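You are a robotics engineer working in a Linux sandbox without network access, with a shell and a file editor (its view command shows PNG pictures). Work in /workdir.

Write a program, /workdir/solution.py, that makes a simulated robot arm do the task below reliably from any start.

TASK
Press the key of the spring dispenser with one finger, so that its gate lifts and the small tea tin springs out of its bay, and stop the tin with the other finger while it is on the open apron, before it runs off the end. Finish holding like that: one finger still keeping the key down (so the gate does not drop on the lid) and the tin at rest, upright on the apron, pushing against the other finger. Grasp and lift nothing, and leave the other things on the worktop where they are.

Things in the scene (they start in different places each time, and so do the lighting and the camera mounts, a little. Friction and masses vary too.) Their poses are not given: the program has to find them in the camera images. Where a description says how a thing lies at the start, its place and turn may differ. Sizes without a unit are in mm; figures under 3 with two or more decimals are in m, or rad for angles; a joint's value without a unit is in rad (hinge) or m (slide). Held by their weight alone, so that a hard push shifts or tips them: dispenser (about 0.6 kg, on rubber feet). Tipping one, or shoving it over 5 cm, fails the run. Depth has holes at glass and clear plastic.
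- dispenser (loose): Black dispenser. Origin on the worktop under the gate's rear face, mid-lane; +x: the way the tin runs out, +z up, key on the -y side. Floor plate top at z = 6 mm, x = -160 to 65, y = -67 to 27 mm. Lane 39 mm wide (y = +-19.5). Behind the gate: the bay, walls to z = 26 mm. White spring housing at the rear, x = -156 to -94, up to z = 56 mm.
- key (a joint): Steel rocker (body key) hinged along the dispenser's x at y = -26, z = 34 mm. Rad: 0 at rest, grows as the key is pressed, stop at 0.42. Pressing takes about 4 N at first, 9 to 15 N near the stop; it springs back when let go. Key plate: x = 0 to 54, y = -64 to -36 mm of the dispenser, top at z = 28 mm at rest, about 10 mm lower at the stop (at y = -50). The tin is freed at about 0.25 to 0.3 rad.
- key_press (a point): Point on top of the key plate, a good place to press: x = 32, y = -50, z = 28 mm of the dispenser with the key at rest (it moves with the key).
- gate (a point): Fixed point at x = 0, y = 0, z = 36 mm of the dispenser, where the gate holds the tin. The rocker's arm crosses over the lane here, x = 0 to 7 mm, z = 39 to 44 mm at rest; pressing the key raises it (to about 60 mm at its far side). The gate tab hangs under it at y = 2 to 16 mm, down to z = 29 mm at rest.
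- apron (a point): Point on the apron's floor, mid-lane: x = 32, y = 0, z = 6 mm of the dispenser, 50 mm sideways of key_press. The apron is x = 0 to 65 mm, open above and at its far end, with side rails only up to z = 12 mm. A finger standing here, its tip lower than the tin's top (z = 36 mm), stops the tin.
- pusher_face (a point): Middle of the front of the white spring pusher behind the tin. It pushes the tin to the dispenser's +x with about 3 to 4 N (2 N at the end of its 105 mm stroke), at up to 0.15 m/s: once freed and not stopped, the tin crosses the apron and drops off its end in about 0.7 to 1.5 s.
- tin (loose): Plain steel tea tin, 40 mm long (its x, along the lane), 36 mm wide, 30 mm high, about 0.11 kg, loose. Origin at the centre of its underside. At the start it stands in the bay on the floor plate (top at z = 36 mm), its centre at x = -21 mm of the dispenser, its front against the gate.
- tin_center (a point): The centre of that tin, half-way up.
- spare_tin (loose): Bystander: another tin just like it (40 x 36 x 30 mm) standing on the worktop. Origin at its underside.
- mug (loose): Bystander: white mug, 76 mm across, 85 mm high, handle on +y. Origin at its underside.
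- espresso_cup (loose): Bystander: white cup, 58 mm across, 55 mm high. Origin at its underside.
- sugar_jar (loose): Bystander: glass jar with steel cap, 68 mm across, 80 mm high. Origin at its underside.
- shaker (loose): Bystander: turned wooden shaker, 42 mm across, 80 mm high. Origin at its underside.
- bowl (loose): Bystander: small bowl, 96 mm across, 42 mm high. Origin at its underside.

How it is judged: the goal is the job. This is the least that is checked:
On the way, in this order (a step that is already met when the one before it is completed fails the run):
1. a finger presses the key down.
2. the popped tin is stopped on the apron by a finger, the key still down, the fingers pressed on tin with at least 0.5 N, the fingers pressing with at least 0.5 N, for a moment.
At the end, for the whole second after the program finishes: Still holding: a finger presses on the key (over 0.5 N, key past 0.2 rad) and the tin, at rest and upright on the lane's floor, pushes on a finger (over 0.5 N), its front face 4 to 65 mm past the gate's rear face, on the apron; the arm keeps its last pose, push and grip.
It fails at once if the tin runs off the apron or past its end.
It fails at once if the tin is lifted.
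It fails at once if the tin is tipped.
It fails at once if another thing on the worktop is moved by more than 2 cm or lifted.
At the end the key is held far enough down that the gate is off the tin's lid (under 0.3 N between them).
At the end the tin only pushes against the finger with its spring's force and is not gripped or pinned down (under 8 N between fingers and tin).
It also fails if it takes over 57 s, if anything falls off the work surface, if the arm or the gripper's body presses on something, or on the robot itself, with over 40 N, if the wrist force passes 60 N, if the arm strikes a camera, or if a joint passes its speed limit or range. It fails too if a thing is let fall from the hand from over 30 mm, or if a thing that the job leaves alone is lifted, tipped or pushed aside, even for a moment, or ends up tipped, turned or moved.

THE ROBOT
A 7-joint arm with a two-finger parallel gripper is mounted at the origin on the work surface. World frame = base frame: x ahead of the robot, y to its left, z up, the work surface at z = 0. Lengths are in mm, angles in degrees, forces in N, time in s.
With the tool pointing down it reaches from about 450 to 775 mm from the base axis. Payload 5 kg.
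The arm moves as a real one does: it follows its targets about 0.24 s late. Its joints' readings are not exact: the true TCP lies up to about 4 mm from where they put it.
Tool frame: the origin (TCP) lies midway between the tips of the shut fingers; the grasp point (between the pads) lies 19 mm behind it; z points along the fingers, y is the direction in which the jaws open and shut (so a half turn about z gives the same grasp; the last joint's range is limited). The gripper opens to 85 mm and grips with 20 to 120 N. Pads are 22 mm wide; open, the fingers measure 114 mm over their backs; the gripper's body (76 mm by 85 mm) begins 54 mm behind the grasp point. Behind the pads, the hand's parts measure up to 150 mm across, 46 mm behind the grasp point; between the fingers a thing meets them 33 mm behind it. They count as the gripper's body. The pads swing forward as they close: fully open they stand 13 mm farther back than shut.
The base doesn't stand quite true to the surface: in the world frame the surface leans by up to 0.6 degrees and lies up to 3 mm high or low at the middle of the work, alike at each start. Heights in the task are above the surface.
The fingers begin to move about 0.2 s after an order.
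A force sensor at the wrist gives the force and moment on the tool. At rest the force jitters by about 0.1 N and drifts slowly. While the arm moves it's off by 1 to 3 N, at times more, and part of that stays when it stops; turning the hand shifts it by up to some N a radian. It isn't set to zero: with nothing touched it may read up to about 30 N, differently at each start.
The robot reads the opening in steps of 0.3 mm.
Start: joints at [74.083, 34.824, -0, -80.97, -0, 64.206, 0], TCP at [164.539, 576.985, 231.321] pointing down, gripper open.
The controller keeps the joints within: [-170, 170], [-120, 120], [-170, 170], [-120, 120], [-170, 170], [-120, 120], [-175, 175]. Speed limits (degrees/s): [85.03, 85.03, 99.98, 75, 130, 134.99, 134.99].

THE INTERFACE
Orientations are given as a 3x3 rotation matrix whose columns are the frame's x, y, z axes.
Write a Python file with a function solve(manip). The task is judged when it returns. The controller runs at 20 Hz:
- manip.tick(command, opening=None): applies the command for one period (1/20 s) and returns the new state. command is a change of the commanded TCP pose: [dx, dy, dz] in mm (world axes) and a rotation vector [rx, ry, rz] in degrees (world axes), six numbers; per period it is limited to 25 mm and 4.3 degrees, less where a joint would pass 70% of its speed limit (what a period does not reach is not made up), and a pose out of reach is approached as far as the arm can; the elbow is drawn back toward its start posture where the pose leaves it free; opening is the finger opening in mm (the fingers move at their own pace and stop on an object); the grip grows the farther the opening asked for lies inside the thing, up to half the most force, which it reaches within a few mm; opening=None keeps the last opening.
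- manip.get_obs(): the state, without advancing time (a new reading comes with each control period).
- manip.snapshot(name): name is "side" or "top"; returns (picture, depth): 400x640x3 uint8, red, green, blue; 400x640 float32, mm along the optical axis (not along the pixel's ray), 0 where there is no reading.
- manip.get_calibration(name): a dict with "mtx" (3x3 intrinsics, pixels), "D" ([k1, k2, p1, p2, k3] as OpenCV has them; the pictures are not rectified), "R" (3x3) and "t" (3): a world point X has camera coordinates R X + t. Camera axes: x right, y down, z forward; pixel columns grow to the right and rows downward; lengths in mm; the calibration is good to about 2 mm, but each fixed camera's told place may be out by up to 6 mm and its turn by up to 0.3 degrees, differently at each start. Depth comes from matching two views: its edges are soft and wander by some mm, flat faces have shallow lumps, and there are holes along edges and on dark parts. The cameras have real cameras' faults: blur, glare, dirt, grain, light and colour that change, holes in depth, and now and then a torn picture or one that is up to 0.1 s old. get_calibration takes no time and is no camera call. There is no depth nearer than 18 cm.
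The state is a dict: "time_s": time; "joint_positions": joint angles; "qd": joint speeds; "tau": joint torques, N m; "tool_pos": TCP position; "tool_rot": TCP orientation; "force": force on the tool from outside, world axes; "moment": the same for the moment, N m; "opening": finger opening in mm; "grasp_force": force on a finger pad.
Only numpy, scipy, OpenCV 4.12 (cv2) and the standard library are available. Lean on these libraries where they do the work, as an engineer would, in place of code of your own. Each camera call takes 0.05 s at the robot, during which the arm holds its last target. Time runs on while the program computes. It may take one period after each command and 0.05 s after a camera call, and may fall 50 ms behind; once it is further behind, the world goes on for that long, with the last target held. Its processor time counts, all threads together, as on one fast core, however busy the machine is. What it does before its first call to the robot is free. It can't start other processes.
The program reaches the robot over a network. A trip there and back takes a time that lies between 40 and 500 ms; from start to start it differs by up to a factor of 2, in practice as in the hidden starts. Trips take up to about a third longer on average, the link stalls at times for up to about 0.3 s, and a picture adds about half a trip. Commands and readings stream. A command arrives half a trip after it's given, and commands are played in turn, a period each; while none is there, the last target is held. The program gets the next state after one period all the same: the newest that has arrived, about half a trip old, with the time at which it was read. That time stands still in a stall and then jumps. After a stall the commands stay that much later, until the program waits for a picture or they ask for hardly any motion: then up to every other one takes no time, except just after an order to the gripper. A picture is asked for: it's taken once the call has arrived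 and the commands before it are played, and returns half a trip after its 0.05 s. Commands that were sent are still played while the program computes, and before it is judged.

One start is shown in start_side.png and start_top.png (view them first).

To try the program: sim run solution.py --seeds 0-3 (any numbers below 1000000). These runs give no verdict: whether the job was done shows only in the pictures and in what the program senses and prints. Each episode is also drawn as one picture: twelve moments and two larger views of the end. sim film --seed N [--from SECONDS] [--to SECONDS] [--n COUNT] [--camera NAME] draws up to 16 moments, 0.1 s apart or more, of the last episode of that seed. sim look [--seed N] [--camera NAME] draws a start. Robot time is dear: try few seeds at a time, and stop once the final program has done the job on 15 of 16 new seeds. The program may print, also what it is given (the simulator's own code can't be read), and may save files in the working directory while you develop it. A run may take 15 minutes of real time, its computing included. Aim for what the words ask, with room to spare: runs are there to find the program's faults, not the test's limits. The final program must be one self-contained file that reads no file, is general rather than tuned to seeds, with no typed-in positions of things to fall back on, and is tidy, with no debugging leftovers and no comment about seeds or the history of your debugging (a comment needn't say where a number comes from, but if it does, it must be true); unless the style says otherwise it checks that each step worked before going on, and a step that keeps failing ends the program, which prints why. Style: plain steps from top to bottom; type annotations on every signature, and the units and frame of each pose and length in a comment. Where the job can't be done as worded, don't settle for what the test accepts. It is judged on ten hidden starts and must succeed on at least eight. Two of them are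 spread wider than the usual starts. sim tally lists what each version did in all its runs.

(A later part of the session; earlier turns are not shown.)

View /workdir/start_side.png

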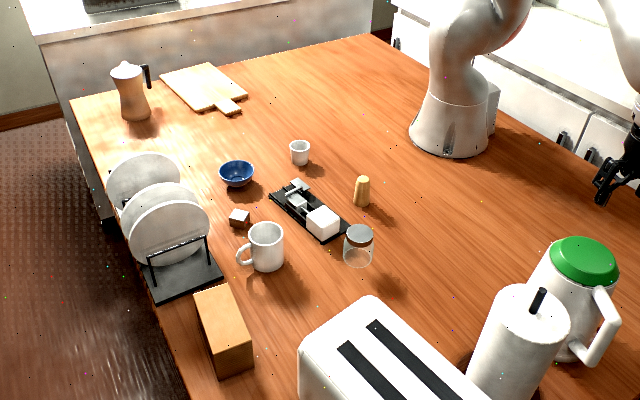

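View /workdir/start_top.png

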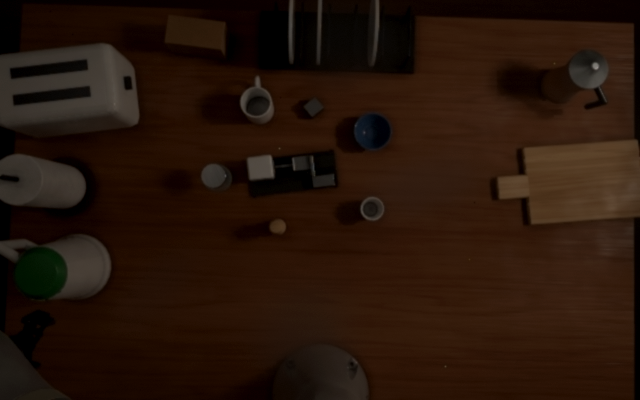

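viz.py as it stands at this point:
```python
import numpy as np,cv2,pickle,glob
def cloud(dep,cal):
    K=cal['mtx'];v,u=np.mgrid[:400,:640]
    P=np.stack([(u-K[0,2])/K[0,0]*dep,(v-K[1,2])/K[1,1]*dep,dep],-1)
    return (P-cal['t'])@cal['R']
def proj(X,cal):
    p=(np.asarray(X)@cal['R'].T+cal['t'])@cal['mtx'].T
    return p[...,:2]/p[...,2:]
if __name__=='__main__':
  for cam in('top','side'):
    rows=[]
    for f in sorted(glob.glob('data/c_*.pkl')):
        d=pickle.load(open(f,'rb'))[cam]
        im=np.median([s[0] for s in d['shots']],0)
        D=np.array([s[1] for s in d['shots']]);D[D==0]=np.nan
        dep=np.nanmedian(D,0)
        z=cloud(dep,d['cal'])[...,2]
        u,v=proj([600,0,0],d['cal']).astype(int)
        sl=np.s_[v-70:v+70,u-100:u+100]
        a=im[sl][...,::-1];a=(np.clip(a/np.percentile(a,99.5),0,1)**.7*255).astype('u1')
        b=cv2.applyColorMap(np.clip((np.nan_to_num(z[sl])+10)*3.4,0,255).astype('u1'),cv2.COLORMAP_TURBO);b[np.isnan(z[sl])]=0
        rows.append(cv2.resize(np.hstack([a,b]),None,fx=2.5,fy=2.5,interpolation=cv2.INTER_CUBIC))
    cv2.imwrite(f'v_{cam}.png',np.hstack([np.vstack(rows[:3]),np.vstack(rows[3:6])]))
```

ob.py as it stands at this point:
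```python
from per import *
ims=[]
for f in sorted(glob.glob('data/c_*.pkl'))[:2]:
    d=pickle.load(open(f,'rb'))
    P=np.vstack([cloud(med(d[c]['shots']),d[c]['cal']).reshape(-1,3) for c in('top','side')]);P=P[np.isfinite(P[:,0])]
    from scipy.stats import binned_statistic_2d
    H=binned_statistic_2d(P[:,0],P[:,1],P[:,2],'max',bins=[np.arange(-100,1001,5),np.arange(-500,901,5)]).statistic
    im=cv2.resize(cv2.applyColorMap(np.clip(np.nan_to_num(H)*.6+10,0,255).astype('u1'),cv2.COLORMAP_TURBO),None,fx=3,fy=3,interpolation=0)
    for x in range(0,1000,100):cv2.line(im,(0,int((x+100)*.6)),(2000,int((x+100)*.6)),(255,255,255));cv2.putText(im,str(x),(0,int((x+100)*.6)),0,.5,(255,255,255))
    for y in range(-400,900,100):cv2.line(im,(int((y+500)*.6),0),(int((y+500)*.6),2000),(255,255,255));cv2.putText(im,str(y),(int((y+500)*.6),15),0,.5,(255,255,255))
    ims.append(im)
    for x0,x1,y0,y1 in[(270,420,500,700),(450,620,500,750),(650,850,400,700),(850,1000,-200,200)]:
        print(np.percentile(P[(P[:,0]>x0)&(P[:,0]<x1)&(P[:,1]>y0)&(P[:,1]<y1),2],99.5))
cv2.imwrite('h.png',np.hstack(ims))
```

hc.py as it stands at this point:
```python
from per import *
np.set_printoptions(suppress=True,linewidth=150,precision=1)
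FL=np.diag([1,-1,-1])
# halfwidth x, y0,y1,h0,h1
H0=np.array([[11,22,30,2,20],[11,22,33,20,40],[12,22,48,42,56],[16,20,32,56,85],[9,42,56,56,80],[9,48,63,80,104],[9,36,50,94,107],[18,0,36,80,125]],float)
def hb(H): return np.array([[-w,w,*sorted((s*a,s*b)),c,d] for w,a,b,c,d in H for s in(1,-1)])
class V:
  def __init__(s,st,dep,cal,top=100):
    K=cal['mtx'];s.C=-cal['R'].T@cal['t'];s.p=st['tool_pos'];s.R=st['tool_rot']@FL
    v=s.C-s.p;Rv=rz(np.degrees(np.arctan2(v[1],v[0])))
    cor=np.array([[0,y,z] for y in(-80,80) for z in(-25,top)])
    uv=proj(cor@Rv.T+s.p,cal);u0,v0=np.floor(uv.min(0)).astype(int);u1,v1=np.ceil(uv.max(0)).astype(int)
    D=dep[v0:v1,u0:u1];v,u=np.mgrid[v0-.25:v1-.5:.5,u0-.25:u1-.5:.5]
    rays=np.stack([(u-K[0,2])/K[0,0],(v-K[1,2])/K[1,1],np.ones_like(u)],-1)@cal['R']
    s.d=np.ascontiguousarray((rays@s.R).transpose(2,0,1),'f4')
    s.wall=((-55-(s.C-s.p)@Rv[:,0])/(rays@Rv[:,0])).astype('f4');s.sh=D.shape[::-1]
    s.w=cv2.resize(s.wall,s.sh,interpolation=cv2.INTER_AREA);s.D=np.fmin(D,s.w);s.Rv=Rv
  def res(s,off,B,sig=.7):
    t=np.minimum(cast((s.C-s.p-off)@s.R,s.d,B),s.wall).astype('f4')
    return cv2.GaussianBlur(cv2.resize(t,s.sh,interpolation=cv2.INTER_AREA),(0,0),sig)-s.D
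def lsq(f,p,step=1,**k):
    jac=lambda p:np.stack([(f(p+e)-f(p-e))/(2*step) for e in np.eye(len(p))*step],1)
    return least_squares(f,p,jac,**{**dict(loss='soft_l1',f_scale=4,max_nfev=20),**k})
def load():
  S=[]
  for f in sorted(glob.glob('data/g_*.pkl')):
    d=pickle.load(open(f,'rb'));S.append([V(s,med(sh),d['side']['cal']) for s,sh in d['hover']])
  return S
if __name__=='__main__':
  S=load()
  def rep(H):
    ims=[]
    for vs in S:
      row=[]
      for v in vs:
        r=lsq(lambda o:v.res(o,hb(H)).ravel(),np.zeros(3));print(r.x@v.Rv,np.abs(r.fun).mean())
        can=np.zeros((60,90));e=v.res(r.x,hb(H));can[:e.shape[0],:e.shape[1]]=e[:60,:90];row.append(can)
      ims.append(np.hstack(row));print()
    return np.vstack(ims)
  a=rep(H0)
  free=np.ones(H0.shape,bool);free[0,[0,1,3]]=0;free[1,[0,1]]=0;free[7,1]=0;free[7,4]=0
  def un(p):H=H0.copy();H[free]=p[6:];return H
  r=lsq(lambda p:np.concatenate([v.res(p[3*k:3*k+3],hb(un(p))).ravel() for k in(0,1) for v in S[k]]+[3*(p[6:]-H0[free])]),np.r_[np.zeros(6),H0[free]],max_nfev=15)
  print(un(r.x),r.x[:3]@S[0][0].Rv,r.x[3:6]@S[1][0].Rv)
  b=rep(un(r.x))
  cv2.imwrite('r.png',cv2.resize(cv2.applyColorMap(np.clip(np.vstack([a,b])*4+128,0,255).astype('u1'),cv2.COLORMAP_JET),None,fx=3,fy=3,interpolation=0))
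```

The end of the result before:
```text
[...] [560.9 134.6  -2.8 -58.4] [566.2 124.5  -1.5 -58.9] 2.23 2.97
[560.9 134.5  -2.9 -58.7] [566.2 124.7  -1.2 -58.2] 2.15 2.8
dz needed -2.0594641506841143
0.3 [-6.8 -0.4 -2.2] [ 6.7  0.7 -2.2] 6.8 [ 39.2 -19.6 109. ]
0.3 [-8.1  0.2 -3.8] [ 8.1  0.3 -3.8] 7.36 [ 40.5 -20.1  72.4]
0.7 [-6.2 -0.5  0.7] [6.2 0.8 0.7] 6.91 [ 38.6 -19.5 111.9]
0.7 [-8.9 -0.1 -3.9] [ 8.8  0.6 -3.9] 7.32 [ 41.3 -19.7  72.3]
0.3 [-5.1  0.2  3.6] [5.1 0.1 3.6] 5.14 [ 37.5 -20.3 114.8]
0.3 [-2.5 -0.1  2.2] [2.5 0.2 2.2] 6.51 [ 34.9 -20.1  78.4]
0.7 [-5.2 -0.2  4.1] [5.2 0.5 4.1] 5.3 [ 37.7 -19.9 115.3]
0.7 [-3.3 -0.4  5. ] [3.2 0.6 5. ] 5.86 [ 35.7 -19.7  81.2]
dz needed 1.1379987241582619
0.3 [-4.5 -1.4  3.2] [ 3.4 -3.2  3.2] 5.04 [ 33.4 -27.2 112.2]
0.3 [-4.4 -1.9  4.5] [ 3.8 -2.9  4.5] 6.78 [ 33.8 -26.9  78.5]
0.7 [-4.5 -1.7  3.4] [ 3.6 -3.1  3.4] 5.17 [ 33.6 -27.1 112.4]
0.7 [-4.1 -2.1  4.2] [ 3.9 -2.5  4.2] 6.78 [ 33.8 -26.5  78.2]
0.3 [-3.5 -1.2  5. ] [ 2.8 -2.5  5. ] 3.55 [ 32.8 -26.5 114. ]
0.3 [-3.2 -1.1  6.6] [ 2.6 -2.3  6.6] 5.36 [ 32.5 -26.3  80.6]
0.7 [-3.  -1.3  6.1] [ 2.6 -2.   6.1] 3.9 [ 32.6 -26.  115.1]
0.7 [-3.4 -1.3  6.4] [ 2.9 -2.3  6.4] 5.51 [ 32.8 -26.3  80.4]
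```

```bash
cd /workdir; cat > solution.py <<'E'
"""Press the dispenser's key with one finger and stop the popped tin with the other.

The hand points down with its jaws across the lane, opened so that one finger is over
the key and the other over the apron. One stroke along the key's arc then does both jobs.

Lengths are in mm, forces in N and angles in degrees unless a comment says otherwise.
Frames:
  world      the robot's base frame.
  dispenser  origin under the gate, x along the lane, z up, key on the -y side.
  hand       origin at the TCP, z up, y along the jaws' travel.
A pose is an array [x, y, z, yaw]: a frame's origin in the world and its turn about world z.
"""
from typing import Any, Callable

import cv2
import numpy as np
from scipy.optimize import least_squares
from scipy.spatial.transform import Rotation
from scipy.stats import binned_statistic_2d

# Boxes are rows of [x0, x1, y0, y1, z0, z1]. These are in the dispenser frame, mm.
DISPENSER = np.array([
    [-160, 65, -67, 27, 0, 6],       # floor plate
    [-156, -94, -28, 28, 6, 52],     # spring housing
    [-152, -98, -24, 24, 52, 56],    # its rounded top
    [-94, 0, 19.5, 25, 6, 26],       # bay walls
    [-94, 0, -25, -19.5, 6, 26],
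    [0, 65, 19.5, 25, 6, 12],        # apron rails
    [0, 65, -25, -19.5, 6, 12],
    [-94, -46, -4, 4, 17, 25],       # pusher rod
    [-46, -41, -16, 16, 8, 32],      # pusher
    [-41, -1, -18, 18, 6, 36],       # tin
    [-10, 0, -32, -20, 6, 39],       # hinge post
    [0, 7, -34, 18, 39, 44],         # rocker arm
    [0, 7, -36, -22, 25, 39],        # rocker hub
    [0, 54, -64, -36, 25, 28],       # key plate
])
# The +y half of the hand at OPENING, as the depth camera sees it. Hand frame, mm.
HALF_HAND = np.array([
    [-11, 11, 22, 30, 6, 24],        # fingertip
    [-11, 11, 22, 33, 16, 50],       # finger
    [-12, 12, 22, 51, 48, 56],       # finger's heel
    [-16, 16, 17, 29, 60, 92],       # inner link
    [-12, 12, 46, 56, 55, 74],       # outer link
    [-11, 11, 48, 64, 74, 102],
    [-6, 6, 28, 50, 94, 110],        # knuckle
    [-16, 16, 0, 29, 78, 129],       # palm
])
HAND = np.vstack([HALF_HAND, HALF_HAND[:, [0, 1, 3, 2, 4, 5]] * [1, 1, -1, -1, 1, 1]])

OPENING = 44.0                        # mm between the pads
PAD_THICKNESS = 8.0                   # mm
TIP_RISE = 2.0                        # mm that the fingertips stand above the TCP at OPENING
HINGE = np.array([0.0, -26.0, 34.0])  # point on the key's hinge; dispenser frame, mm
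PRESS = np.array([36.0, -50.0, 28.0])  # where the key finger's inner edge lands; same frame
TOUCH_TCP = PRESS + [0.0, OPENING / 2, -TIP_RISE]  # the TCP at that moment; same frame
KEY_READY = 0.18                      # rad, key pressed but the tin still held
KEY_DOWN = 0.40                       # rad, well past the release and just short of the stop
KEY_STEP = 0.04                       # rad, a further push if the tin has not come

TRANSIT_Z = 290.0                     # TCP height that clears the kitchenware; world, mm
HOVER = 80.0                          # mm above TOUCH_TCP at which the hand is measured
TOUCH_RANGE = 9.0                     # mm above and below its seen height to feel for the key
TOUCH_FORCE = 2.0                     # N, half of what first moves the key
KEY_FORCE_LIMIT = 26.0                # N, more than this means the key is on its stop
TIN_FORCE = 1.2                       # N, least push that counts as the tin

PERIOD = 0.05                         # s per command
SETTLE_TICKS = 26                     # periods that outlast the arm's lag and the link's delay
TRIES = 3


class StepFailed(Exception):
    """A step did not work; the message says why."""


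def turn(yaw: float) -> np.ndarray:
    """Rotation matrix of yaw degrees about z."""
    return Rotation.from_euler("z", yaw, degrees=True).as_matrix()


def to_world(pose: np.ndarray, points: np.ndarray) -> np.ndarray:
    """World coordinates (mm) of points given in the frame at pose (mm)."""
    return points @ turn(pose[3]).T + pose[:3]


# ---------------------------------------------------------------- seeing

class DepthView:
    """The median of several depth pictures of one camera, with the camera's geometry."""

    def __init__(self, manip: Any, camera: str, count: int) -> None:
        self.cal = manip.get_calibration(camera)
        shots = np.ma.masked_equal([manip.snapshot(camera)[1] for _ in range(count)], 0)
        self.depth = np.ma.median(shots, axis=0).filled(np.nan)  # mm along the optical axis
        self.centre = -self.cal["R"].T @ self.cal["t"]           # world, mm

    def rays(self, rows: np.ndarray, cols: np.ndarray) -> np.ndarray:
        """World directions through the pixels, each as long as 1 mm of depth."""
        pixels = np.stack([cols, rows], axis=-1).astype(float)
        flat = cv2.undistortPoints(pixels.reshape(-1, 1, 2), self.cal["mtx"], self.cal["D"])
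        return np.dstack([flat.reshape(pixels.shape), np.ones(rows.shape)]) @ self.cal["R"]

    def cloud(self) -> np.ndarray:
        """All measured points; world, mm."""
        points = self.centre + self.rays(*np.indices(self.depth.shape)) * self.depth[..., None]
        return points[np.isfinite(self.depth)]

    def patch(self, points: np.ndarray) -> tuple[np.ndarray, np.ndarray]:
        """Depth (mm) of the picture's part around the points (world, mm), and 2x2 rays a pixel."""
        pixels = cv2.projectPoints(points, cv2.Rodrigues(self.cal["R"])[0], self.cal["t"],
                                   self.cal["mtx"], self.cal["D"])[0].reshape(-1, 2)
        size = self.depth.shape[::-1]
        col0, row0 = np.clip(np.floor(pixels.min(axis=0)), 0, size).astype(int)
        col1, row1 = np.clip(np.ceil(pixels.max(axis=0)), 0, size).astype(int)
        if min(col1 - col0, row1 - row0) < 10:
            raise StepFailed("the place to look at is outside the picture")
        rows, cols = np.mgrid[row0 - 0.25:row1 - 0.5:0.5, col0 - 0.25:col1 - 0.5:0.5]
        return self.depth[row0:row1, col0:col1], self.rays(rows, cols)

    def render(self, rays: np.ndarray, boxes: np.ndarray, pose: np.ndarray,
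               backdrop: np.ndarray) -> np.ndarray:
        """Soft-edged depth patch (mm) of the boxes at pose, before a backdrop (mm a ray)."""
        rotation = turn(pose[3])
        origin = (self.centre - pose[:3]) @ rotation
        inverse = 1 / np.ascontiguousarray((rays @ rotation).transpose(2, 0, 1), np.float32)
        depth = backdrop.astype(np.float32)
        for box in (boxes - np.repeat(origin, 2)).astype(np.float32):
            low, high = box[0::2, None, None] * inverse, box[1::2, None, None] * inverse
            enter, leave = np.minimum(low, high).max(axis=0), np.maximum(low, high).min(axis=0)
            depth = np.where(enter < leave, np.minimum(depth, enter), depth)
        depth = cv2.resize(depth, None, fx=0.5, fy=0.5, interpolation=cv2.INTER_AREA)
        return cv2.GaussianBlur(depth, (0, 0), 0.8)


def align(misfit: Callable[[np.ndarray], np.ndarray], guess: np.ndarray,
          loss: str) -> np.ndarray:
    """Values (mm, degrees) near guess that minimise a picture of depth errors (mm)."""
    def residual(values: np.ndarray, blur: float) -> np.ndarray:
        return cv2.GaussianBlur(misfit(values), (0, 0), blur).ravel()

    def jacobian(values: np.ndarray, blur: float) -> np.ndarray:
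        steps = np.diag([1.0, 1.0, 1.0, 0.5][:len(values)])  # wide enough to cross a ray
        return np.column_stack([
            (residual(values + step, blur) - residual(values - step, blur)) / (2 * step.sum())
            for step in steps])

    for blur in (2.5, 0.1):  # pixels, coarse to fine
        guess = least_squares(residual, guess, jacobian, loss=loss, f_scale=4.0,
                              max_nfev=15, xtol=1e-5, args=(blur,)).x
    return guess


def search_dispenser(view: DepthView) -> np.ndarray:
    """Rough dispenser pose, from matching its height map at every turn over the work area."""
    cell, half = 4.0, 34  # mm per cell; cells from the template's middle to its edge
    xs, ys = np.arange(200, 951, cell), np.arange(-550, 551, cell)  # cell edges; world, mm
    points = view.cloud()
    heights = binned_statistic_2d(*points.T, bins=[xs, ys]).statistic
    surface = np.nanmedian(heights)
    heights = np.nan_to_num(np.clip(heights - surface, 0, 70)).astype(np.float32)

    middle = np.array([-48.0, -20.0, 0.0])  # of the floor plate; dispenser frame, mm
    grid = np.moveaxis(np.mgrid[-half:half + 1, -half:half + 1], 0, -1) * cell
    matches = []
    for yaw in range(-180, 180, 5):
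        x, y = np.moveaxis(grid @ turn(yaw)[:2, :2] + middle[:2], -1, 0)
        template = np.max([top * ((x0 < x) & (x < x1) & (y0 < y) & (y < y1))
                           for x0, x1, y0, y1, _, top in DISPENSER], axis=0).astype(np.float32)
        mask = cv2.dilate((template > 0).astype(np.float32), np.ones((3, 3)))
        errors = cv2.matchTemplate(heights, template, cv2.TM_SQDIFF, mask=mask) / mask.sum()
        error, _, (col, row), _ = cv2.minMaxLoc(errors)
        place = np.array([xs[row + half] + cell / 2, ys[col + half] + cell / 2, surface])
        matches.append((error, np.append(place - turn(yaw) @ middle, yaw)))
    return min(matches, key=lambda match: match[0])[1]


def fit_dispenser(view: DepthView, guess: np.ndarray) -> np.ndarray:
    """The dispenser's pose as this camera sees it, refined from the pose guess."""
    bounds = np.array([[x, y, z] for x in (-170.0, 75.0) for y in (-77, 38) for z in (0, 56)])
    depth, rays = view.patch(to_world(guess, bounds))

    def worktop(pose: np.ndarray) -> np.ndarray:
        return (pose[2] - view.centre[2]) / rays[..., 2]

    # Only pixels on or next to the dispenser count, less those where something hides it.
    expected = view.render(rays, DISPENSER, guess, worktop(guess))
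    bare = view.render(rays, DISPENSER[:0], guess, worktop(guess))
    body = bare - expected > 2
    used = cv2.dilate(body.astype(np.uint8), np.ones((9, 9))) > 0
    used &= depth > cv2.erode(expected, np.ones((13, 13))) - 25

    def misfit(pose: np.ndarray) -> np.ndarray:
        return np.where(used, view.render(rays, DISPENSER, pose, worktop(pose)) - depth, 0.0)

    pose = align(misfit, guess, "cauchy")
    agreeing = np.mean((used & (np.abs(misfit(pose)) < 6))[body])
    if agreeing < 0.45:
        raise StepFailed(f"only {agreeing:.0%} of the dispenser's shape shows in the depth")
    return pose


def fit_hand(view: DepthView, told: np.ndarray) -> np.ndarray:
    """The TCP's position (world, mm) as this camera sees it; told is the arm's own hand pose."""
    sight = view.centre - told[:3]
    facing = np.append(told[:3], np.degrees(np.arctan2(sight[1], sight[0])))
    window = np.array([[0.0, y, z] for y in (-85, 85) for z in (-25, 100)])  # faces the camera
    depth, rays = view.patch(to_world(facing, window))

    # An imaginary wall 55 mm behind the TCP replaces the background and the holes.
    normal = turn(facing[3])[:, 0]
    wall = (-55 - sight @ normal) / (rays @ normal)
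    bare = view.render(rays, HAND[:0], told, wall)
    depth = np.fmin(depth, bare)

    def misfit(position: np.ndarray) -> np.ndarray:
        return view.render(rays, HAND, np.append(position, told[3]), wall) - depth

    position = align(misfit, told[:3], "soft_l1")
    unexplained = np.abs(misfit(position)).sum() / max((bare - depth).sum(), 1.0)
    if unexplained > 0.5 or np.linalg.norm(position - told[:3]) > 25:
        raise StepFailed("the hand does not show in the depth where the arm says it is")
    return position


# ---------------------------------------------------------------- moving

def hand_pose(state: dict) -> np.ndarray:
    """The hand's pose by the arm's readings."""
    rotation = state["tool_rot"]
    return np.append(state["tool_pos"], np.degrees(np.arctan2(rotation[1, 0], rotation[0, 0])))


class Arm:
    """Drives the downward-pointing hand and keeps track of its commanded pose."""

    def __init__(self, manip: Any) -> None:
        self.manip = manip
        self.state = manip.get_obs()
        self.target = hand_pose(self.state)

    def step(self, pose: np.ndarray) -> None:
        """Command the hand pose for one period."""
        dx, dy, dz, dyaw = pose - self.target
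        self.state = self.manip.tick([dx, dy, dz, 0.0, 0.0, dyaw], OPENING)
        self.target = pose

    def glide(self, pose: np.ndarray, speed: float) -> None:
        """Ease to the hand pose on an arc about the base, at a mean speed in mm/s."""
        start, end = (np.array([np.hypot(p[0], p[1]), np.arctan2(p[1], p[0]), p[2], p[3]])
                      for p in (self.target, pose))  # radius mm, bearing rad, z mm, yaw
        change = np.abs(pose - self.target)
        seconds = max(np.linalg.norm(change[:3]) / speed, change[3] / 40, 0.4)
        for phase in np.linspace(0, np.pi, int(seconds / PERIOD) + 1)[1:]:
            radius, bearing, z, yaw = start + (end - start) * (1 - np.cos(phase)) / 2
            self.step(np.array([radius * np.cos(bearing), radius * np.sin(bearing), z, yaw]))

    def settle(self) -> np.ndarray:
        """Come to rest; returns the mean wrist force (N) and moment (N m) as rows, world axes."""
        readings = []
        for _ in range(SETTLE_TICKS):
            self.step(self.target)
            readings.append([self.state["force"], self.state["moment"]])
        return np.mean(readings[-6:], axis=0)

    def move(self, pose: np.ndarray, speed: float) -> np.ndarray:
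        """Go through free space to the hand pose (mm/s); returns the wrist reading there."""
        for _ in range(TRIES):
            self.glide(pose, speed)
            wrench = self.settle()
            error = pose - hand_pose(self.state)
            error[3] = (error[3] + 180) % 360 - 180
            if np.abs(error).max() < 0.5:
                return wrench
            wrench = self.settle()
            self.target = hand_pose(self.state)
        raise StepFailed(f"the arm cannot reach {pose.round(1)}")


def over_key(dispenser: np.ndarray, height: float, yaw: float) -> np.ndarray:
    """Hand pose with the key finger height mm above the key of the dispenser at that pose."""
    return np.append(to_world(dispenser, TOUCH_TCP + [0.0, 0.0, height]), yaw)


def on_key_arc(touch: np.ndarray, lane_yaw: float, angle: float) -> np.ndarray:
    """Hand pose that has carried the key to angle (rad) from the hand pose touch."""
    lever = PRESS - HINGE
    shift = Rotation.from_euler("x", angle).apply(lever) - lever  # dispenser axes, mm
    return touch + np.append(turn(lane_yaw) @ shift, 0.0)


def finger_loads(wrench: np.ndarray, lane_yaw: float) -> tuple[float, float]:
    """The upward load on the hand and the tin's push (both N) from a zeroed wrist reading.

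    Friction on the key also acts along the lane, but on the other side of the tool axis,
    so the moment about that axis tells the two apart.
    """
    force, moment = wrench @ turn(lane_yaw)
    key_lever, tin_lever = OPENING / 2, (OPENING + PAD_THICKNESS) / 2  # mm from the tool axis
    return force[2], (key_lever * force[0] - 1000 * moment[2]) / (key_lever + tin_lever)


# ---------------------------------------------------------------- the steps

def retried(what: str, attempt: Callable[[], np.ndarray]) -> np.ndarray:
    """The result of the first attempt that works."""
    for _ in range(TRIES):
        try:
            return attempt()
        except StepFailed as failure:
            print(f"{what}: {failure}")
    raise StepFailed(f"{what} failed {TRIES} times")


def find_dispenser(manip: Any) -> np.ndarray:
    """The dispenser's pose by the top camera."""
    view = DepthView(manip, "top", 3)
    return fit_dispenser(view, search_dispenser(view))


def hover_over_key(arm: Arm, dispenser: np.ndarray) -> None:
    """Rise, swing round and come down to HOVER with the jaws across the lane."""
    x, y, _ = to_world(dispenser, TOUCH_TCP)
    bearing = np.degrees(np.arctan2(y, x))
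    yaw = bearing + (dispenser[3] - bearing + 90) % 180 - 90  # keeps the last joint mid-range
    arm.glide(np.array([*arm.target[:2], TRANSIT_Z, arm.target[3]]), 80)
    arm.glide(np.array([x, y, TRANSIT_Z, yaw]), 200)
    arm.move(over_key(dispenser, HOVER, yaw), 120)
    if abs(arm.state["opening"] - OPENING) > 1.5:
        raise StepFailed(f"the fingers stand at {arm.state['opening']:.1f} mm, not {OPENING}")


def refine_dispenser(arm: Arm, rough: np.ndarray) -> np.ndarray:
    """The dispenser's pose in terms of the arm's own readings.

    Hand and dispenser are measured in the same side view, so that the errors of the
    camera's calibration and of the arm's readings cancel.
    """
    view = DepthView(arm.manip, "side", 5)
    seen = fit_dispenser(view, rough)
    if np.linalg.norm(seen[:3] - rough[:3]) > 30 or abs(seen[3] - rough[3]) > 4:
        raise StepFailed("the two cameras disagree about the dispenser")
    told = hand_pose(arm.state)
    return seen + np.append(told[:3] - fit_hand(view, told), 0.0)


def touch_key(arm: Arm, dispenser: np.ndarray, zero: np.ndarray) -> np.ndarray:
    """Creep down until the key pushes back; returns the hand pose at first touch."""
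    lowest = over_key(dispenser, -TOUCH_RANGE, arm.target[3])[2]
    while arm.target[2] > lowest:
        free_z = arm.state["tool_pos"][2]
        arm.step(arm.target - [0.0, 0.0, 3.0 * PERIOD, 0.0])  # 3 mm/s
        if arm.state["force"][2] - zero[0, 2] > TOUCH_FORCE:
            touch = arm.target.copy()
            touch[2] = (free_z + arm.state["tool_pos"][2]) / 2
            if (arm.settle() - zero)[0, 2] > TOUCH_FORCE:  # not just a jolt of the sensor
                return touch
    raise StepFailed("the finger found no key at the height where it was seen")


def pop_tin(arm: Arm, touch: np.ndarray, lane_yaw: float, zero: np.ndarray) -> None:
    """Carry the key along its arc until the tin is out and pushes on the other finger."""
    arm.glide(on_key_arc(touch, lane_yaw, KEY_READY), 5)
    load, _ = finger_loads(arm.settle() - zero, lane_yaw)
    if not TOUCH_FORCE < load < KEY_FORCE_LIMIT:
        raise StepFailed(f"what the finger is on does not give like the key ({load:.1f} N)")

    # The rest is one quick stroke, so the finger is nearly still when the tin meets it.
    for angle in KEY_DOWN + KEY_STEP * np.arange(TRIES + 1):
        arm.glide(on_key_arc(touch, lane_yaw, angle), 15)
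        load, push = finger_loads(arm.settle() - zero, lane_yaw)
        if push < TIN_FORCE:  # a slow tin may still be on its way
            load, push = finger_loads(arm.settle() - zero, lane_yaw)
        if push >= TIN_FORCE:
            return
        if load > KEY_FORCE_LIMIT:
            break
    raise StepFailed(f"the key is down ({load:.1f} N) but no tin is felt on the finger")


def confirm_hold(arm: Arm, lane_yaw: float, zero: np.ndarray) -> None:
    """Ease off if the key is hard on its stop, and check that both fingers are loaded."""
    load, push = finger_loads(arm.settle() - zero, lane_yaw)
    for _ in range(TRIES):
        if load <= KEY_FORCE_LIMIT:
            break
        arm.glide(arm.target + [0.0, 0.0, 0.3, 0.0], 5)
        load, push = finger_loads(arm.settle() - zero, lane_yaw)
    if load < TOUCH_FORCE or push < TIN_FORCE:
        raise StepFailed(f"the hold did not last (key {load:.1f} N, tin {push:.1f} N)")
    print(f"Holding: {load:.1f} N down on the key, the tin pushing with {push:.1f} N.")


def solve(manip: Any) -> None:
    """Do the job, or stop where the arm is and print why."""
    arm = Arm(manip)
    try:
        rough = retried("finding the dispenser", lambda: find_dispenser(manip))
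        hover_over_key(arm, rough)
        dispenser = retried("lining up the hand", lambda: refine_dispenser(arm, rough))
        lane_yaw = dispenser[3]
        zero = arm.move(over_key(dispenser, TOUCH_RANGE, arm.target[3]), 50)
        touch = touch_key(arm, dispenser, zero)
        pop_tin(arm, touch, lane_yaw, zero)
        confirm_hold(arm, lane_yaw, zero)
    except StepFailed as failure:
        print(f"Stopped: {failure}.")
E
cat > off.py <<'E'
import pickle,glob,time,numpy as np,solution as S
np.set_printoptions(suppress=True,precision=1,linewidth=160)
class M:
    def __init__(s,cal,sh):s.c=cal;s.s=list(sh)
    def get_calibration(s,n):return s.c
    def snapshot(s,n):return s.s.pop()
def V(cal,sh):return S.DepthView(M(cal,sh),'',min(5,len(sh)))
rng=np.random.default_rng(0)
def rnd(r):v=rng.normal(size=3);return v/np.linalg.norm(v)*r
if __name__=='__main__':
  for f in sorted(glob.glob('data/c_*.pkl')):
    d=pickle.load(open(f,'rb'));t=time.process_time()
    v=V(d['top']['cal'],d['top']['shots'][:3]);p=S.search_dispenser(v);pt=S.fit_dispenser(v,p);t=time.process_time()-t
    v=V(d['side']['cal'],d['side']['shots']);ps=S.fit_dispenser(v,pt)
    e=np.array([S.fit_dispenser(v,ps+np.r_[rnd(20),1])-ps for _ in range(8)])
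    print(pt,ps,round(t,2),abs(e).max(0))
  for f in sorted(glob.glob('data/g_*.pkl')):
    d=pickle.load(open(f,'rb'))
    for s,sh in d['hover']:
        v=V(d['side']['cal'],sh);p=S.hand_pose(s);o=S.fit_hand(v,p)
        e=np.array([S.fit_hand(v,np.r_[o+rnd(19),p[3]])-o for _ in range(6)])
        print(o-p[:3],abs(e).max(0))
E
python off.py
```

```text
[ 568.    47.     2.6 -116.9] [ 568.3   49.2   -6.6 -116.8] 0.59 [0.8 0.3 0.2 0.5]
[ 533.5  -23.5   -1.7 -121.7] [ 525.2  -27.1   -4.  -122. ] 1.22 [0.9 0.7 0.3 0.6]
[ 539.1   13.1   -6.5 -103.4] [ 540.7   13.7   -2.8 -102.9] 0.54 [0.2 0.2 0.2 0.6]
[585.9  -7.4   0.3 -83.1] [583.3  -2.8   1.8 -83.3] 0.48 [0.2 0.1 0.1 0.1]
[ 583.8  -12.1   -7.  -118. ] [ 584.   -17.8   -1.9 -117.3] 1.17 [1.4 0.4 0.4 0.6]
[560.8 134.6  -2.9 -58.8] [565.9 123.8  -1.  -58.5] 0.98 [0.2 0.2 0.1 0.2]
[ 5.7  1.2 -2.9] [1.7 2.1 2.9]
[ 5.1 -0.6 -2.4] [0.7 0.9 0.7]
[ 5.3 -0.4 -2.9] [1.  2.3 1.5]
[ 4.2 -0.5 -3.3] [1.2 2.  2.9]
Traceback (most recent call last):
  File "/workdir/off.py", line 21, in <module>
    e=np.array([S.fit_hand(v,np.r_[o+rnd(19),p[3]])-o for _ in range(6)])
                ~~~~~~~~~~^^^^^^^^^^^^^^^^^^^^^^^^^
  File "/workdir/solution.py", line 222, in fit_hand
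    raise StepFailed("the hand does not show in the depth where the arm says it is")
solution.StepFailed: the hand does not show in the depth where the arm says it is
```

```bash
cd /workdir; python - <<'E'
s=open('solution.py').read()
s=s.replace('for blur in (2.5, 0.1):','for blur in (3.0, 1.5, 0.6):')
s=s.replace("""    if unexplained > 0.5 or np.linalg.norm(position - told[:3]) > 25:
""","""    print(round(unexplained,2),end=' ')
    if unexplained > 0.9:
""")
open('s2.py','w').write(s)
s=open('off.py').read().replace('solution as','s2 as').replace("o=S.fit_hand(v,p)","o=S.fit_hand(v,p);o=S.fit_hand(v,np.r_[o,p[3]])").replace("S.fit_hand(v,np.r_[o+rnd(19),p[3]])","S.fit_hand(v,np.r_[S.fit_hand(v,np.r_[o+rnd(19),p[3]]),p[3]])")
open('off2.py','w').write(s)
E
python off2.py
```

```text
[ 568.1   46.9    2.6 -116.9] [ 568.3   49.1   -6.5 -116.9] 0.65 [0.4 0.6 0.3 0.6]
[ 533.6  -23.6   -1.7 -121.6] [ 525.3  -26.9   -4.  -122. ] 1.18 [0.9 0.6 0.4 0.6]
[ 539.1   13.2   -6.6 -103.3] [ 540.9   13.9   -2.7 -102.9] 0.54 [0.4 0.3 0.4 0.7]
[585.9  -7.4   0.4 -83.2] [583.3  -2.9   1.8 -83.4] 0.62 [0.3 0.2 0.1 0.1]
[ 583.9  -12.    -7.  -118.1] [ 584.   -17.8   -1.8 -117.3] 1.1 [1.2 0.6 0.3 0.4]
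[560.8 134.6  -2.9 -58.8] [565.8 123.6  -0.9 -58.5] 1.62 [0.3 0.3 0.1 0.2]
0.18 0.18 0.2 0.18 0.19 0.18 0.2 0.19 0.19 0.18 0.2 0.18 0.18 0.18 [ 5.4  0.5 -3.4] [1.  2.  1.8]
0.22 0.22 0.23 0.22 0.24 0.22 0.23 0.22 0.23 0.22 0.24 0.22 0.22 0.22 [ 4.6 -1.6 -3.3] [0.2 0.2 0.3]
0.21 0.22 0.23 0.22 0.23 0.22 0.23 0.22 0.21 0.22 0.25 0.22 0.22 0.22 [ 5.3 -0.3 -2.8] [0.6 0.8 0.5]
0.2 0.2 0.21 0.2 0.2 0.2 0.2 0.2 0.2 0.2 0.22 0.2 0.2 0.2 [ 3.6 -1.5 -4.3] [0.2 0.4 0.6]
0.16 0.16 0.16 0.16 1.0 
Traceback (most recent call last):
  File "/workdir/off2.py", line 21, in <module>
    e=np.array([S.fit_hand(v,np.r_[S.fit_hand(v,np.r_[o+rnd(19),p[3]]),p[3]])-o for _ in range(6)])
                                   ~~~~~~~~~~^^^^^^^^^^^^^^^^^^^^^^^^^
  File "/workdir/s2.py", line 223, in fit_hand
    raise StepFailed("the hand does not show in the depth where the arm says it is")
s2.StepFailed: the hand does not show in the depth where the arm says it is
```

```bash
cd /workdir; python - <<'E'
s=open('solution.py').read()
s=s.replace('for blur in (2.5, 0.1):','for blur in (3.0, 1.5, 0.6):')
s=s.replace("import least_squares","import brute, least_squares")
s=s.replace("""    position = align(misfit, told[:3], "soft_l1")
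""","""    start = brute(lambda position: np.abs(misfit(position)).sum(),
                  [(value - 16, value + 16) for value in told[:3]], Ns=5, finish=None)
    position = align(misfit, start, "soft_l1")
""")
s=s.replace("unexplained > 0.5 or np.linalg.norm(position - told[:3]) > 25","unexplained > 0.45 or np.linalg.norm(position - told[:3]) > 30")
open('solution.py','w').write(s)
E
python off.py | tail -14
cat > mk.sh <<'E'
cat solution.py - > test.py <<'X'

import pickle
np.set_printoptions(suppress=True,precision=1,linewidth=160)
_solve=solve
class _M:
    def __init__(s,m): s.m=m;s.log=[];s.shots=[]
    def __getattr__(s,n): return getattr(s.m,n)
    def tick(s,c,o=None): st=s.m.tick(c,o);s.log.append(st);return st
    def snapshot(s,n): r=s.m.snapshot(n);s.shots.append((n,r));return r
G={}
def _w(name):
    f=globals()[name]
    def g(*a):
        r=f(*a);G[name]=r;G[name+'_n']=len(G['m'].log);return r
    globals()[name]=g
for n in('find_dispenser','refine_dispenser','touch_key','fit_hand','fit_dispenser'):_w(n)
def solve(m):
    G['m']=w=_M(m);_solve(w)
    for i in range(20): w.tick(np.zeros(6))
    end=[m.snapshot('side') for _ in range(3)]
    cal={n:m.get_calibration(n) for n in('top','side')}
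    G.pop('m');k=int(abs(cal['top']['t'][0])*1000)
    pickle.dump(dict(G=G,log=w.log,shots=w.shots,end=end,cal=cal),open('/workdir/data/r_%d.pkl'%k,'wb'))
    d=G['refine_dispenser'];t=G['touch_key']
    print(k,'top',G['find_dispenser'],'ref',d,'touch dz',(t[2]-d[2]-26).round(1),'travel',(t[2]-w.log[-1]['tool_pos'][2]).round(1))
X
E
sh mk.sh; sim run test.py --seeds 0-3
```

```text
[ 5.  -0.8 -4.2] [1.  1.6 2.5]
[ 4.6 -1.4 -3. ] [0.1 0.4 0.6]
[ 5.7  0.3 -2.3] [1.3 2.  1.5]
[ 3.4 -1.9 -5. ] [0.8 1.1 2.2]
[6.  2.4 0.3] [2.2 4.  5.3]
[ 4.1 -1.6 -4.3] [0.7 1.8 1.5]
[ 5.4 -1.1 -2.8] [1.4 2.  2.1]
[-1.2 -1.5  5.6] [0.5 1.3 1.2]
[-0.6 -2.3  4.5] [0.5 1.1 1.2]
[-1.6 -3.4  4.1] [1.  2.  1.6]
[-1.5 -3.5  2.9] [0.3 0.6 1. ]
[-0.2 -0.8  4.4] [0.8 1.9 1.6]
[-0.4 -2.6  5.6] [0.2 0.7 0.7]
[-0.9 -2.3  5.1] [0.6 1.5 0.7]
seed 0: ran (24.56 s, 0.82 s of it while the program computed)
  peaks (forces smoothed over 0.04 s; joint_speed as a share of its limit): {'wrist_N': 10.97, 'joint_speed': 0.36}
  printed:
    Holding: 9.3 N down on the key, the tin pushing with 2.9 N.
    26458 top [ 533.6  -23.6   -1.7 -121.6] ref [ 526.3  -22.7   -5.1 -122.5] touch dz 3.2 travel 8.8
seed 1: ran (26.6 s, 1.1 s of it while the program computed)
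  peaks (forces smoothed over 0.04 s; joint_speed as a share of its limit): {'wrist_N': 11.54, 'joint_speed': 0.26}
  printed:
    Holding: 10.2 N down on the key, the tin pushing with 3.2 N.
    46220 top [560.8 134.6  -2.9 -58.8] ref [567.1 128.5  -1.4 -58. ] touch dz -0.8 travel 8.7
seed 2: ran (26.79 s, 0.89 s of it while the program computed)
  peaks (forces smoothed over 0.04 s; joint_speed as a share of its limit): {'wrist_N': 11.51, 'joint_speed': 0.35}
  printed:
    Holding: 10.2 N down on the key, the tin pushing with 2.9 N.
    16064 top [ 568.1   46.9    2.6 -116.9] ref [ 562.    48.3   -4.8 -117.1] touch dz 2.7 travel 8.8
seed 3: ran (26.27 s, 0.87 s of it while the program computed)
  peaks (forces smoothed over 0.04 s; joint_speed as a share of its limit): {'wrist_N': 11.72, 'joint_speed': 0.28}
  printed:
    Holding: 10.7 N down on the key, the tin pushing with 3.2 N.
    36736 top [585.9  -7.4   0.4 -83.2] ref [584.2   0.5  -2.5 -83.4] touch dz 0.7 travel 8.7
seed 0 drawn, picture: /workdir/pics/film_14_0.png
seed 1 drawn, picture: /workdir/pics/film_14_1.png
seed 2 drawn, picture: /workdir/pics/film_14_2.png
seed 3 drawn, picture: /workdir/pics/film_14_3.png
4 run
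```

```bash
cd /workdir; python - <<'E'
s=open('solution.py').read()
s=s.replace("and 2x2 rays a pixel","and its pixels' rays")
s=s.replace("""        rows, cols = np.mgrid[row0 - 0.25:row1 - 0.5:0.5, col0 - 0.25:col1 - 0.5:0.5]
        return""","""        fine = np.mgrid[row0 * RAYS:row1 * RAYS, col0 * RAYS:col1 * RAYS]
        rows, cols = (fine + 0.5) / RAYS - 0.5
        return""")
s=s.replace("fx=0.5, fy=0.5,","fx=1 / RAYS, fy=1 / RAYS,")
s=s.replace("TRIES = 3\n","RAYS = 4                              # rendered rays along each side of a pixel\nTRIES = 3\n")
open('solution.py','w').write(s)
E
time python off.py
cat > endv.py <<'E'
import pickle,glob,sys,os,numpy as np,cv2,solution as S
from viz import proj
from off import V
fs=sorted(glob.glob('data/r_*.pkl'),key=os.path.getmtime)[-int(sys.argv[1]):];ims=[]
for f in fs:
    d=pickle.load(open(f,'rb'));cal=d['cal']['side'];G=d['G'];ps=G['fit_dispenser']
    u,v=proj(S.to_world(ps,np.array([0,-20,35.])),cal).astype(int)
    a=np.median([x[0] for x in d['end']],0)[v-38:v+32,u-40:u+40,::-1]
    a=cv2.resize(((a/255)**.75*255).astype('u1'),None,fx=6,fy=6,interpolation=cv2.INTER_CUBIC);cv2.putText(a,f[7:-4],(5,20),0,.7,(0,0,255),2);ims.append(a)
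    # clearance of bystanders from the final hand
    vt=V(d['cal']['top'],[r for n,r in d['shots'] if n=='top']);pt=G['find_dispenser'];P=(vt.cloud()-pt[:3])@S.turn(pt[3])
    P=P[(P[:,2]>20)&~((P[:,0]>-170)&(P[:,0]<70)&(P[:,1]>-72)&(P[:,1]<36))]-[36,-26,17]
    cl=min(np.linalg.norm(np.maximum(np.maximum(b[0::2]-P,P-b[1::2]),0),axis=1).min() for b in S.HAND-[0,0,0,0,4,4])
    # dispenser shift and tin position in the end picture
    ve=V(cal,d['end']);B0=S.DISPENSER.copy();dep,rays=ve.patch(S.to_world(ps,np.array([[x,y,z] for x in(-60.,20) for y in(-20,20) for z in(20,40)])))
    def mod(x):
        B=B0.copy();B[7,1]+=x;B[8:10,:2]+=x;B[11]=[0,7,-10,12,48,56];B[13,4:]-=9;return B
    er=[np.nanmean(np.minimum(abs(ve.render(rays,mod(x),ps,(ps[2]-ve.centre[2])/rays[...,2])-dep),15)) for x in range(50)]
    S.DISPENSER=mod(np.argmin(er));pe=S.fit_dispenser(ve,ps);S.DISPENSER=B0
    L=d['log'];n=G['touch_key_n'];z=np.mean([[s['force'],s['moment']] for s in L[n-85:n-75]],0)
    e=np.mean([[s['force'],s['moment']] for s in L[-6:]],0)-z
    print(f[7:-4],'clear %.0f'%cl,'tin front',np.argmin(er)-1,'shift',pe-ps,'F',e[0]@S.turn(ps[3]),'hand off',G['fit_hand']-(G['fit_hand']+G['refine_dispenser'][:3]-ps[:3]))
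while len(ims)%4:ims.append(0*ims[0])
cv2.imwrite('e.png',np.vstack([np.hstack(ims[i:i+4]) for i in range(0,len(ims),4)]))
E
python endv.py 4
```

View /workdir/e.png

```text
[ 568.    46.9    2.6 -116.9] [ 568.3   49.2   -6.5 -117. ] 1.61 [0.6 0.3 0.2 0.4]
[ 533.5  -23.6   -1.7 -121.7] [ 524.5  -26.4   -4.1 -122.4] 3.8 [0.7 0.3 0.3 0.3]
[ 539.    13.1   -6.6 -103.4] [ 540.7   13.7   -2.8 -103. ] 1.09 [0.2 0.2 0.2 0.7]
[585.9  -7.4   0.4 -83.2] [583.3  -2.8   1.8 -83.3] 1.0 [0.2 0.1 0.2 0.2]
[ 583.8  -12.    -7.  -118.1] [ 584.2  -17.8   -1.8 -117.2] 4.48 [0.8 0.1 0.3 0.3]
[560.8 134.6  -2.9 -58.8] [566.1 124.   -1.  -58.3] 4.49 [0.1 0.2 0.2 0.1]
[ 6.   1.3 -2.5] [0.4 0.8 1.4]
[ 4.4 -1.6 -3.4] [0.4 0.8 0.9]
[ 5.3 -0.3 -2.7] [1.1 2.1 1.5]
[ 4.  -1.1 -4. ] [0.5 0.9 1.7]
[ 5.1  0.8 -1.9] [0.7 1.  1.6]
[ 4.7 -0.2 -3. ] [0.4 0.5 0.6]
[ 5.5  0.  -2.4] [0.8 1.9 1.5]
[-1.3 -1.9  5.2] [0.5 0.9 0.9]
[-0.7 -2.3  4.6] [0.5 1.1 0.8]
[-0.8 -2.1  5.5] [0.6 1.4 0.6]
[-1.5 -3.7  3. ] [0.5 1.1 1.5]
[0.4 0.4 5.3] [0.7 1.3 1.1]
[-0.4 -2.6  5.6] [0.1 0.5 0.5]
[-0.7 -2.   5.4] [0.8 1.9 1. ]
26458 clear 67 tin front 25 shift [ 0.6 -1.5  0.4  0.6] F [ 1.5 -5.1  9.5] hand off [-1.8 -3.3  0.8]
36736 clear 74 tin front 24 shift [ 0.2 -0.3 -0.6  0.3] F [ 1.4 -4.6 10.6] hand off [-0.7 -3.   4.7]
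16064 clear 68 tin front 26 shift [ 0.6 -0.4  0.6  0.3] F [ 2.3 -4.5 10.3] hand off [ 5.9  0.9 -1.9]
46220 clear 53 tin front 26 shift [ 0.5 -0.5 -0.1 -0.2] F [ 1.6 -4.7 10.4] hand off [-0.6 -4.2  0.5]

real	1m53.559s
user	2m2.484s
sys	0m0.232s
```

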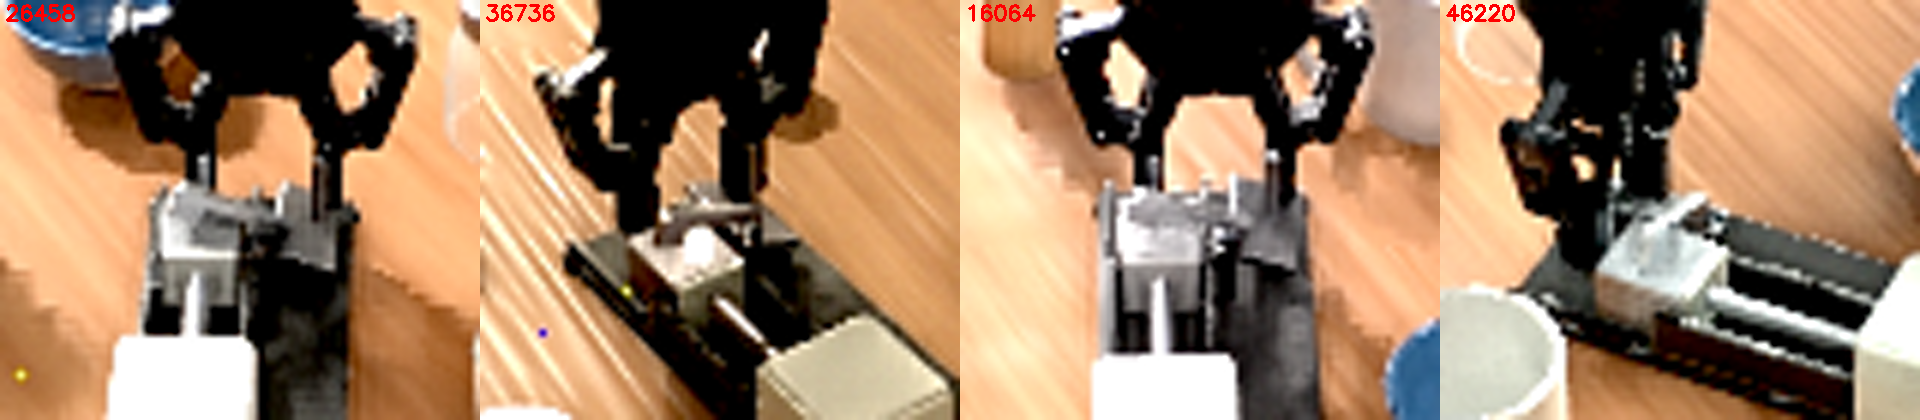

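```bash
cd /workdir; sed -i 's/^RAYS = 4 /RAYS = 3 /' solution.py; cat solution.py - > probe.py <<'E'

_c=confirm_hold;_p=pop_tin;G={}
def pop_tin(arm,touch,ly,zero):
    G['t']=touch
    for a in np.arange(.18,.52,.025):
        arm.glide(on_key_arc(touch,ly,a),5);l,p=finger_loads(arm.settle()-zero,ly);print('%.3f:%.1f/%.1f'%(a,l,p),end='  ')
        if l>19:break
E
sim run probe.py --seeds 4-6
python - <<'E'
import pickle,glob,numpy as np,solution as S
d=pickle.load(open('data/r_46220.pkl','rb'));L=d['log'];n=d['G']['touch_key_n'];y=d['G']['refine_dispenser'][3]
z=np.mean([[s['force'],s['moment']] for s in L[n-85:n-75]],0)
for s in L[n+40:n+85:2]:print(round(s['time_s'],2),round(d['G']['touch_key'][2]-s['tool_pos'][2],1),np.round(S.finger_loads(np.array([s['force'],s['moment']])-z,y),1))
E
```

```text
seed 4: ran (45.06 s, 1.46 s of it while the program computed)
  peaks (forces smoothed over 0.04 s; joint_speed as a share of its limit): {'wrist_N': 25.12, 'joint_speed': 0.35}
  printed:
    0.180:5.2/-0.1  0.205:5.5/0.0  0.230:5.7/0.0  0.255:5.1/2.6  0.280:8.8/2.8  0.305:9.2/2.9  0.330:9.5/3.0  0.355:9.8/3.1  0.380:10.0/3.1  0.405:10.3/3.2  0.430:10.5/3.1  0.455:10.8/3.2  0.480:15.0/3.6  0.505:21.9/3.9  Holding: 21.9 N down on the key, the tin pushing with 3.9 N.
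seed 5: ran (44.42 s, 1.39 s of it while the program computed)
  peaks (forces smoothed over 0.04 s; joint_speed as a share of its limit): {'wrist_N': 20.89, 'joint_speed': 0.36}
  printed:
    0.180:5.7/0.2  0.205:5.9/0.1  0.230:6.1/0.1  0.255:5.6/2.7  0.280:9.6/3.0  0.305:10.0/3.1  0.330:10.2/3.0  0.355:10.4/3.0  0.380:10.8/3.1  0.405:11.2/3.1  0.430:11.4/3.2  0.455:11.5/3.2  0.480:19.3/3.8  Holding: 19.3 N down on the key, the tin pushing with 3.9 N.
seed 6: ran (43.53 s, 1.57 s of it while the program computed)
  peaks (forces smoothed over 0.04 s; joint_speed as a share of its limit): {'wrist_N': 24.42, 'joint_speed': 0.36}
  printed:
    0.180:6.0/-0.3  0.205:6.1/-0.0  0.230:6.3/0.0  0.255:8.0/2.7  0.280:9.7/2.9  0.305:10.3/3.0  0.330:10.6/2.9  0.355:11.1/3.1  0.380:11.3/3.1  0.405:11.6/3.1  0.430:11.9/3.3  0.455:14.7/3.5  0.480:22.8/4.2  Holding: 22.8 N down on the key, the tin pushing with 4.2 N.
seed 4 drawn, picture: /workdir/pics/film_17_4.png
seed 5 drawn, picture: /workdir/pics/film_17_5.png
seed 6 drawn, picture: /workdir/pics/film_17_6.png
3 run
20.3 4.1 [5.1 0.1]
20.43 4.1 [5.2 0.2]
20.52 4.1 [5.4 0.2]
20.62 4.5 [5.2 0.2]
20.73 5.4 [5.9 0.3]
20.8 6.3 [5.7 0.1]
20.93 7.7 [8.9 2.9]
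21.02 8.2 [9.2 2.9]
21.12 8.5 [9.3 2.9]
21.23 8.6 [9.3 2.8]
21.33 8.7 [10.   2.8]
21.42 8.7 [10.3  2.9]
21.53 8.7 [10.4  3.3]
21.63 8.7 [10.6  3.4]
21.73 8.7 [10.3  3.3]
21.83 8.7 [10.5  3.3]
21.92 8.7 [10.4  3.2]
22.03 8.7 [10.2  3.2]
22.12 8.7 [10.3  3.2]
22.23 8.7 [10.2  3.4]
22.32 8.7 [10.3  3.3]
22.43 8.7 [10.   3.3]
22.52 8.7 [10.4  3.2]
```

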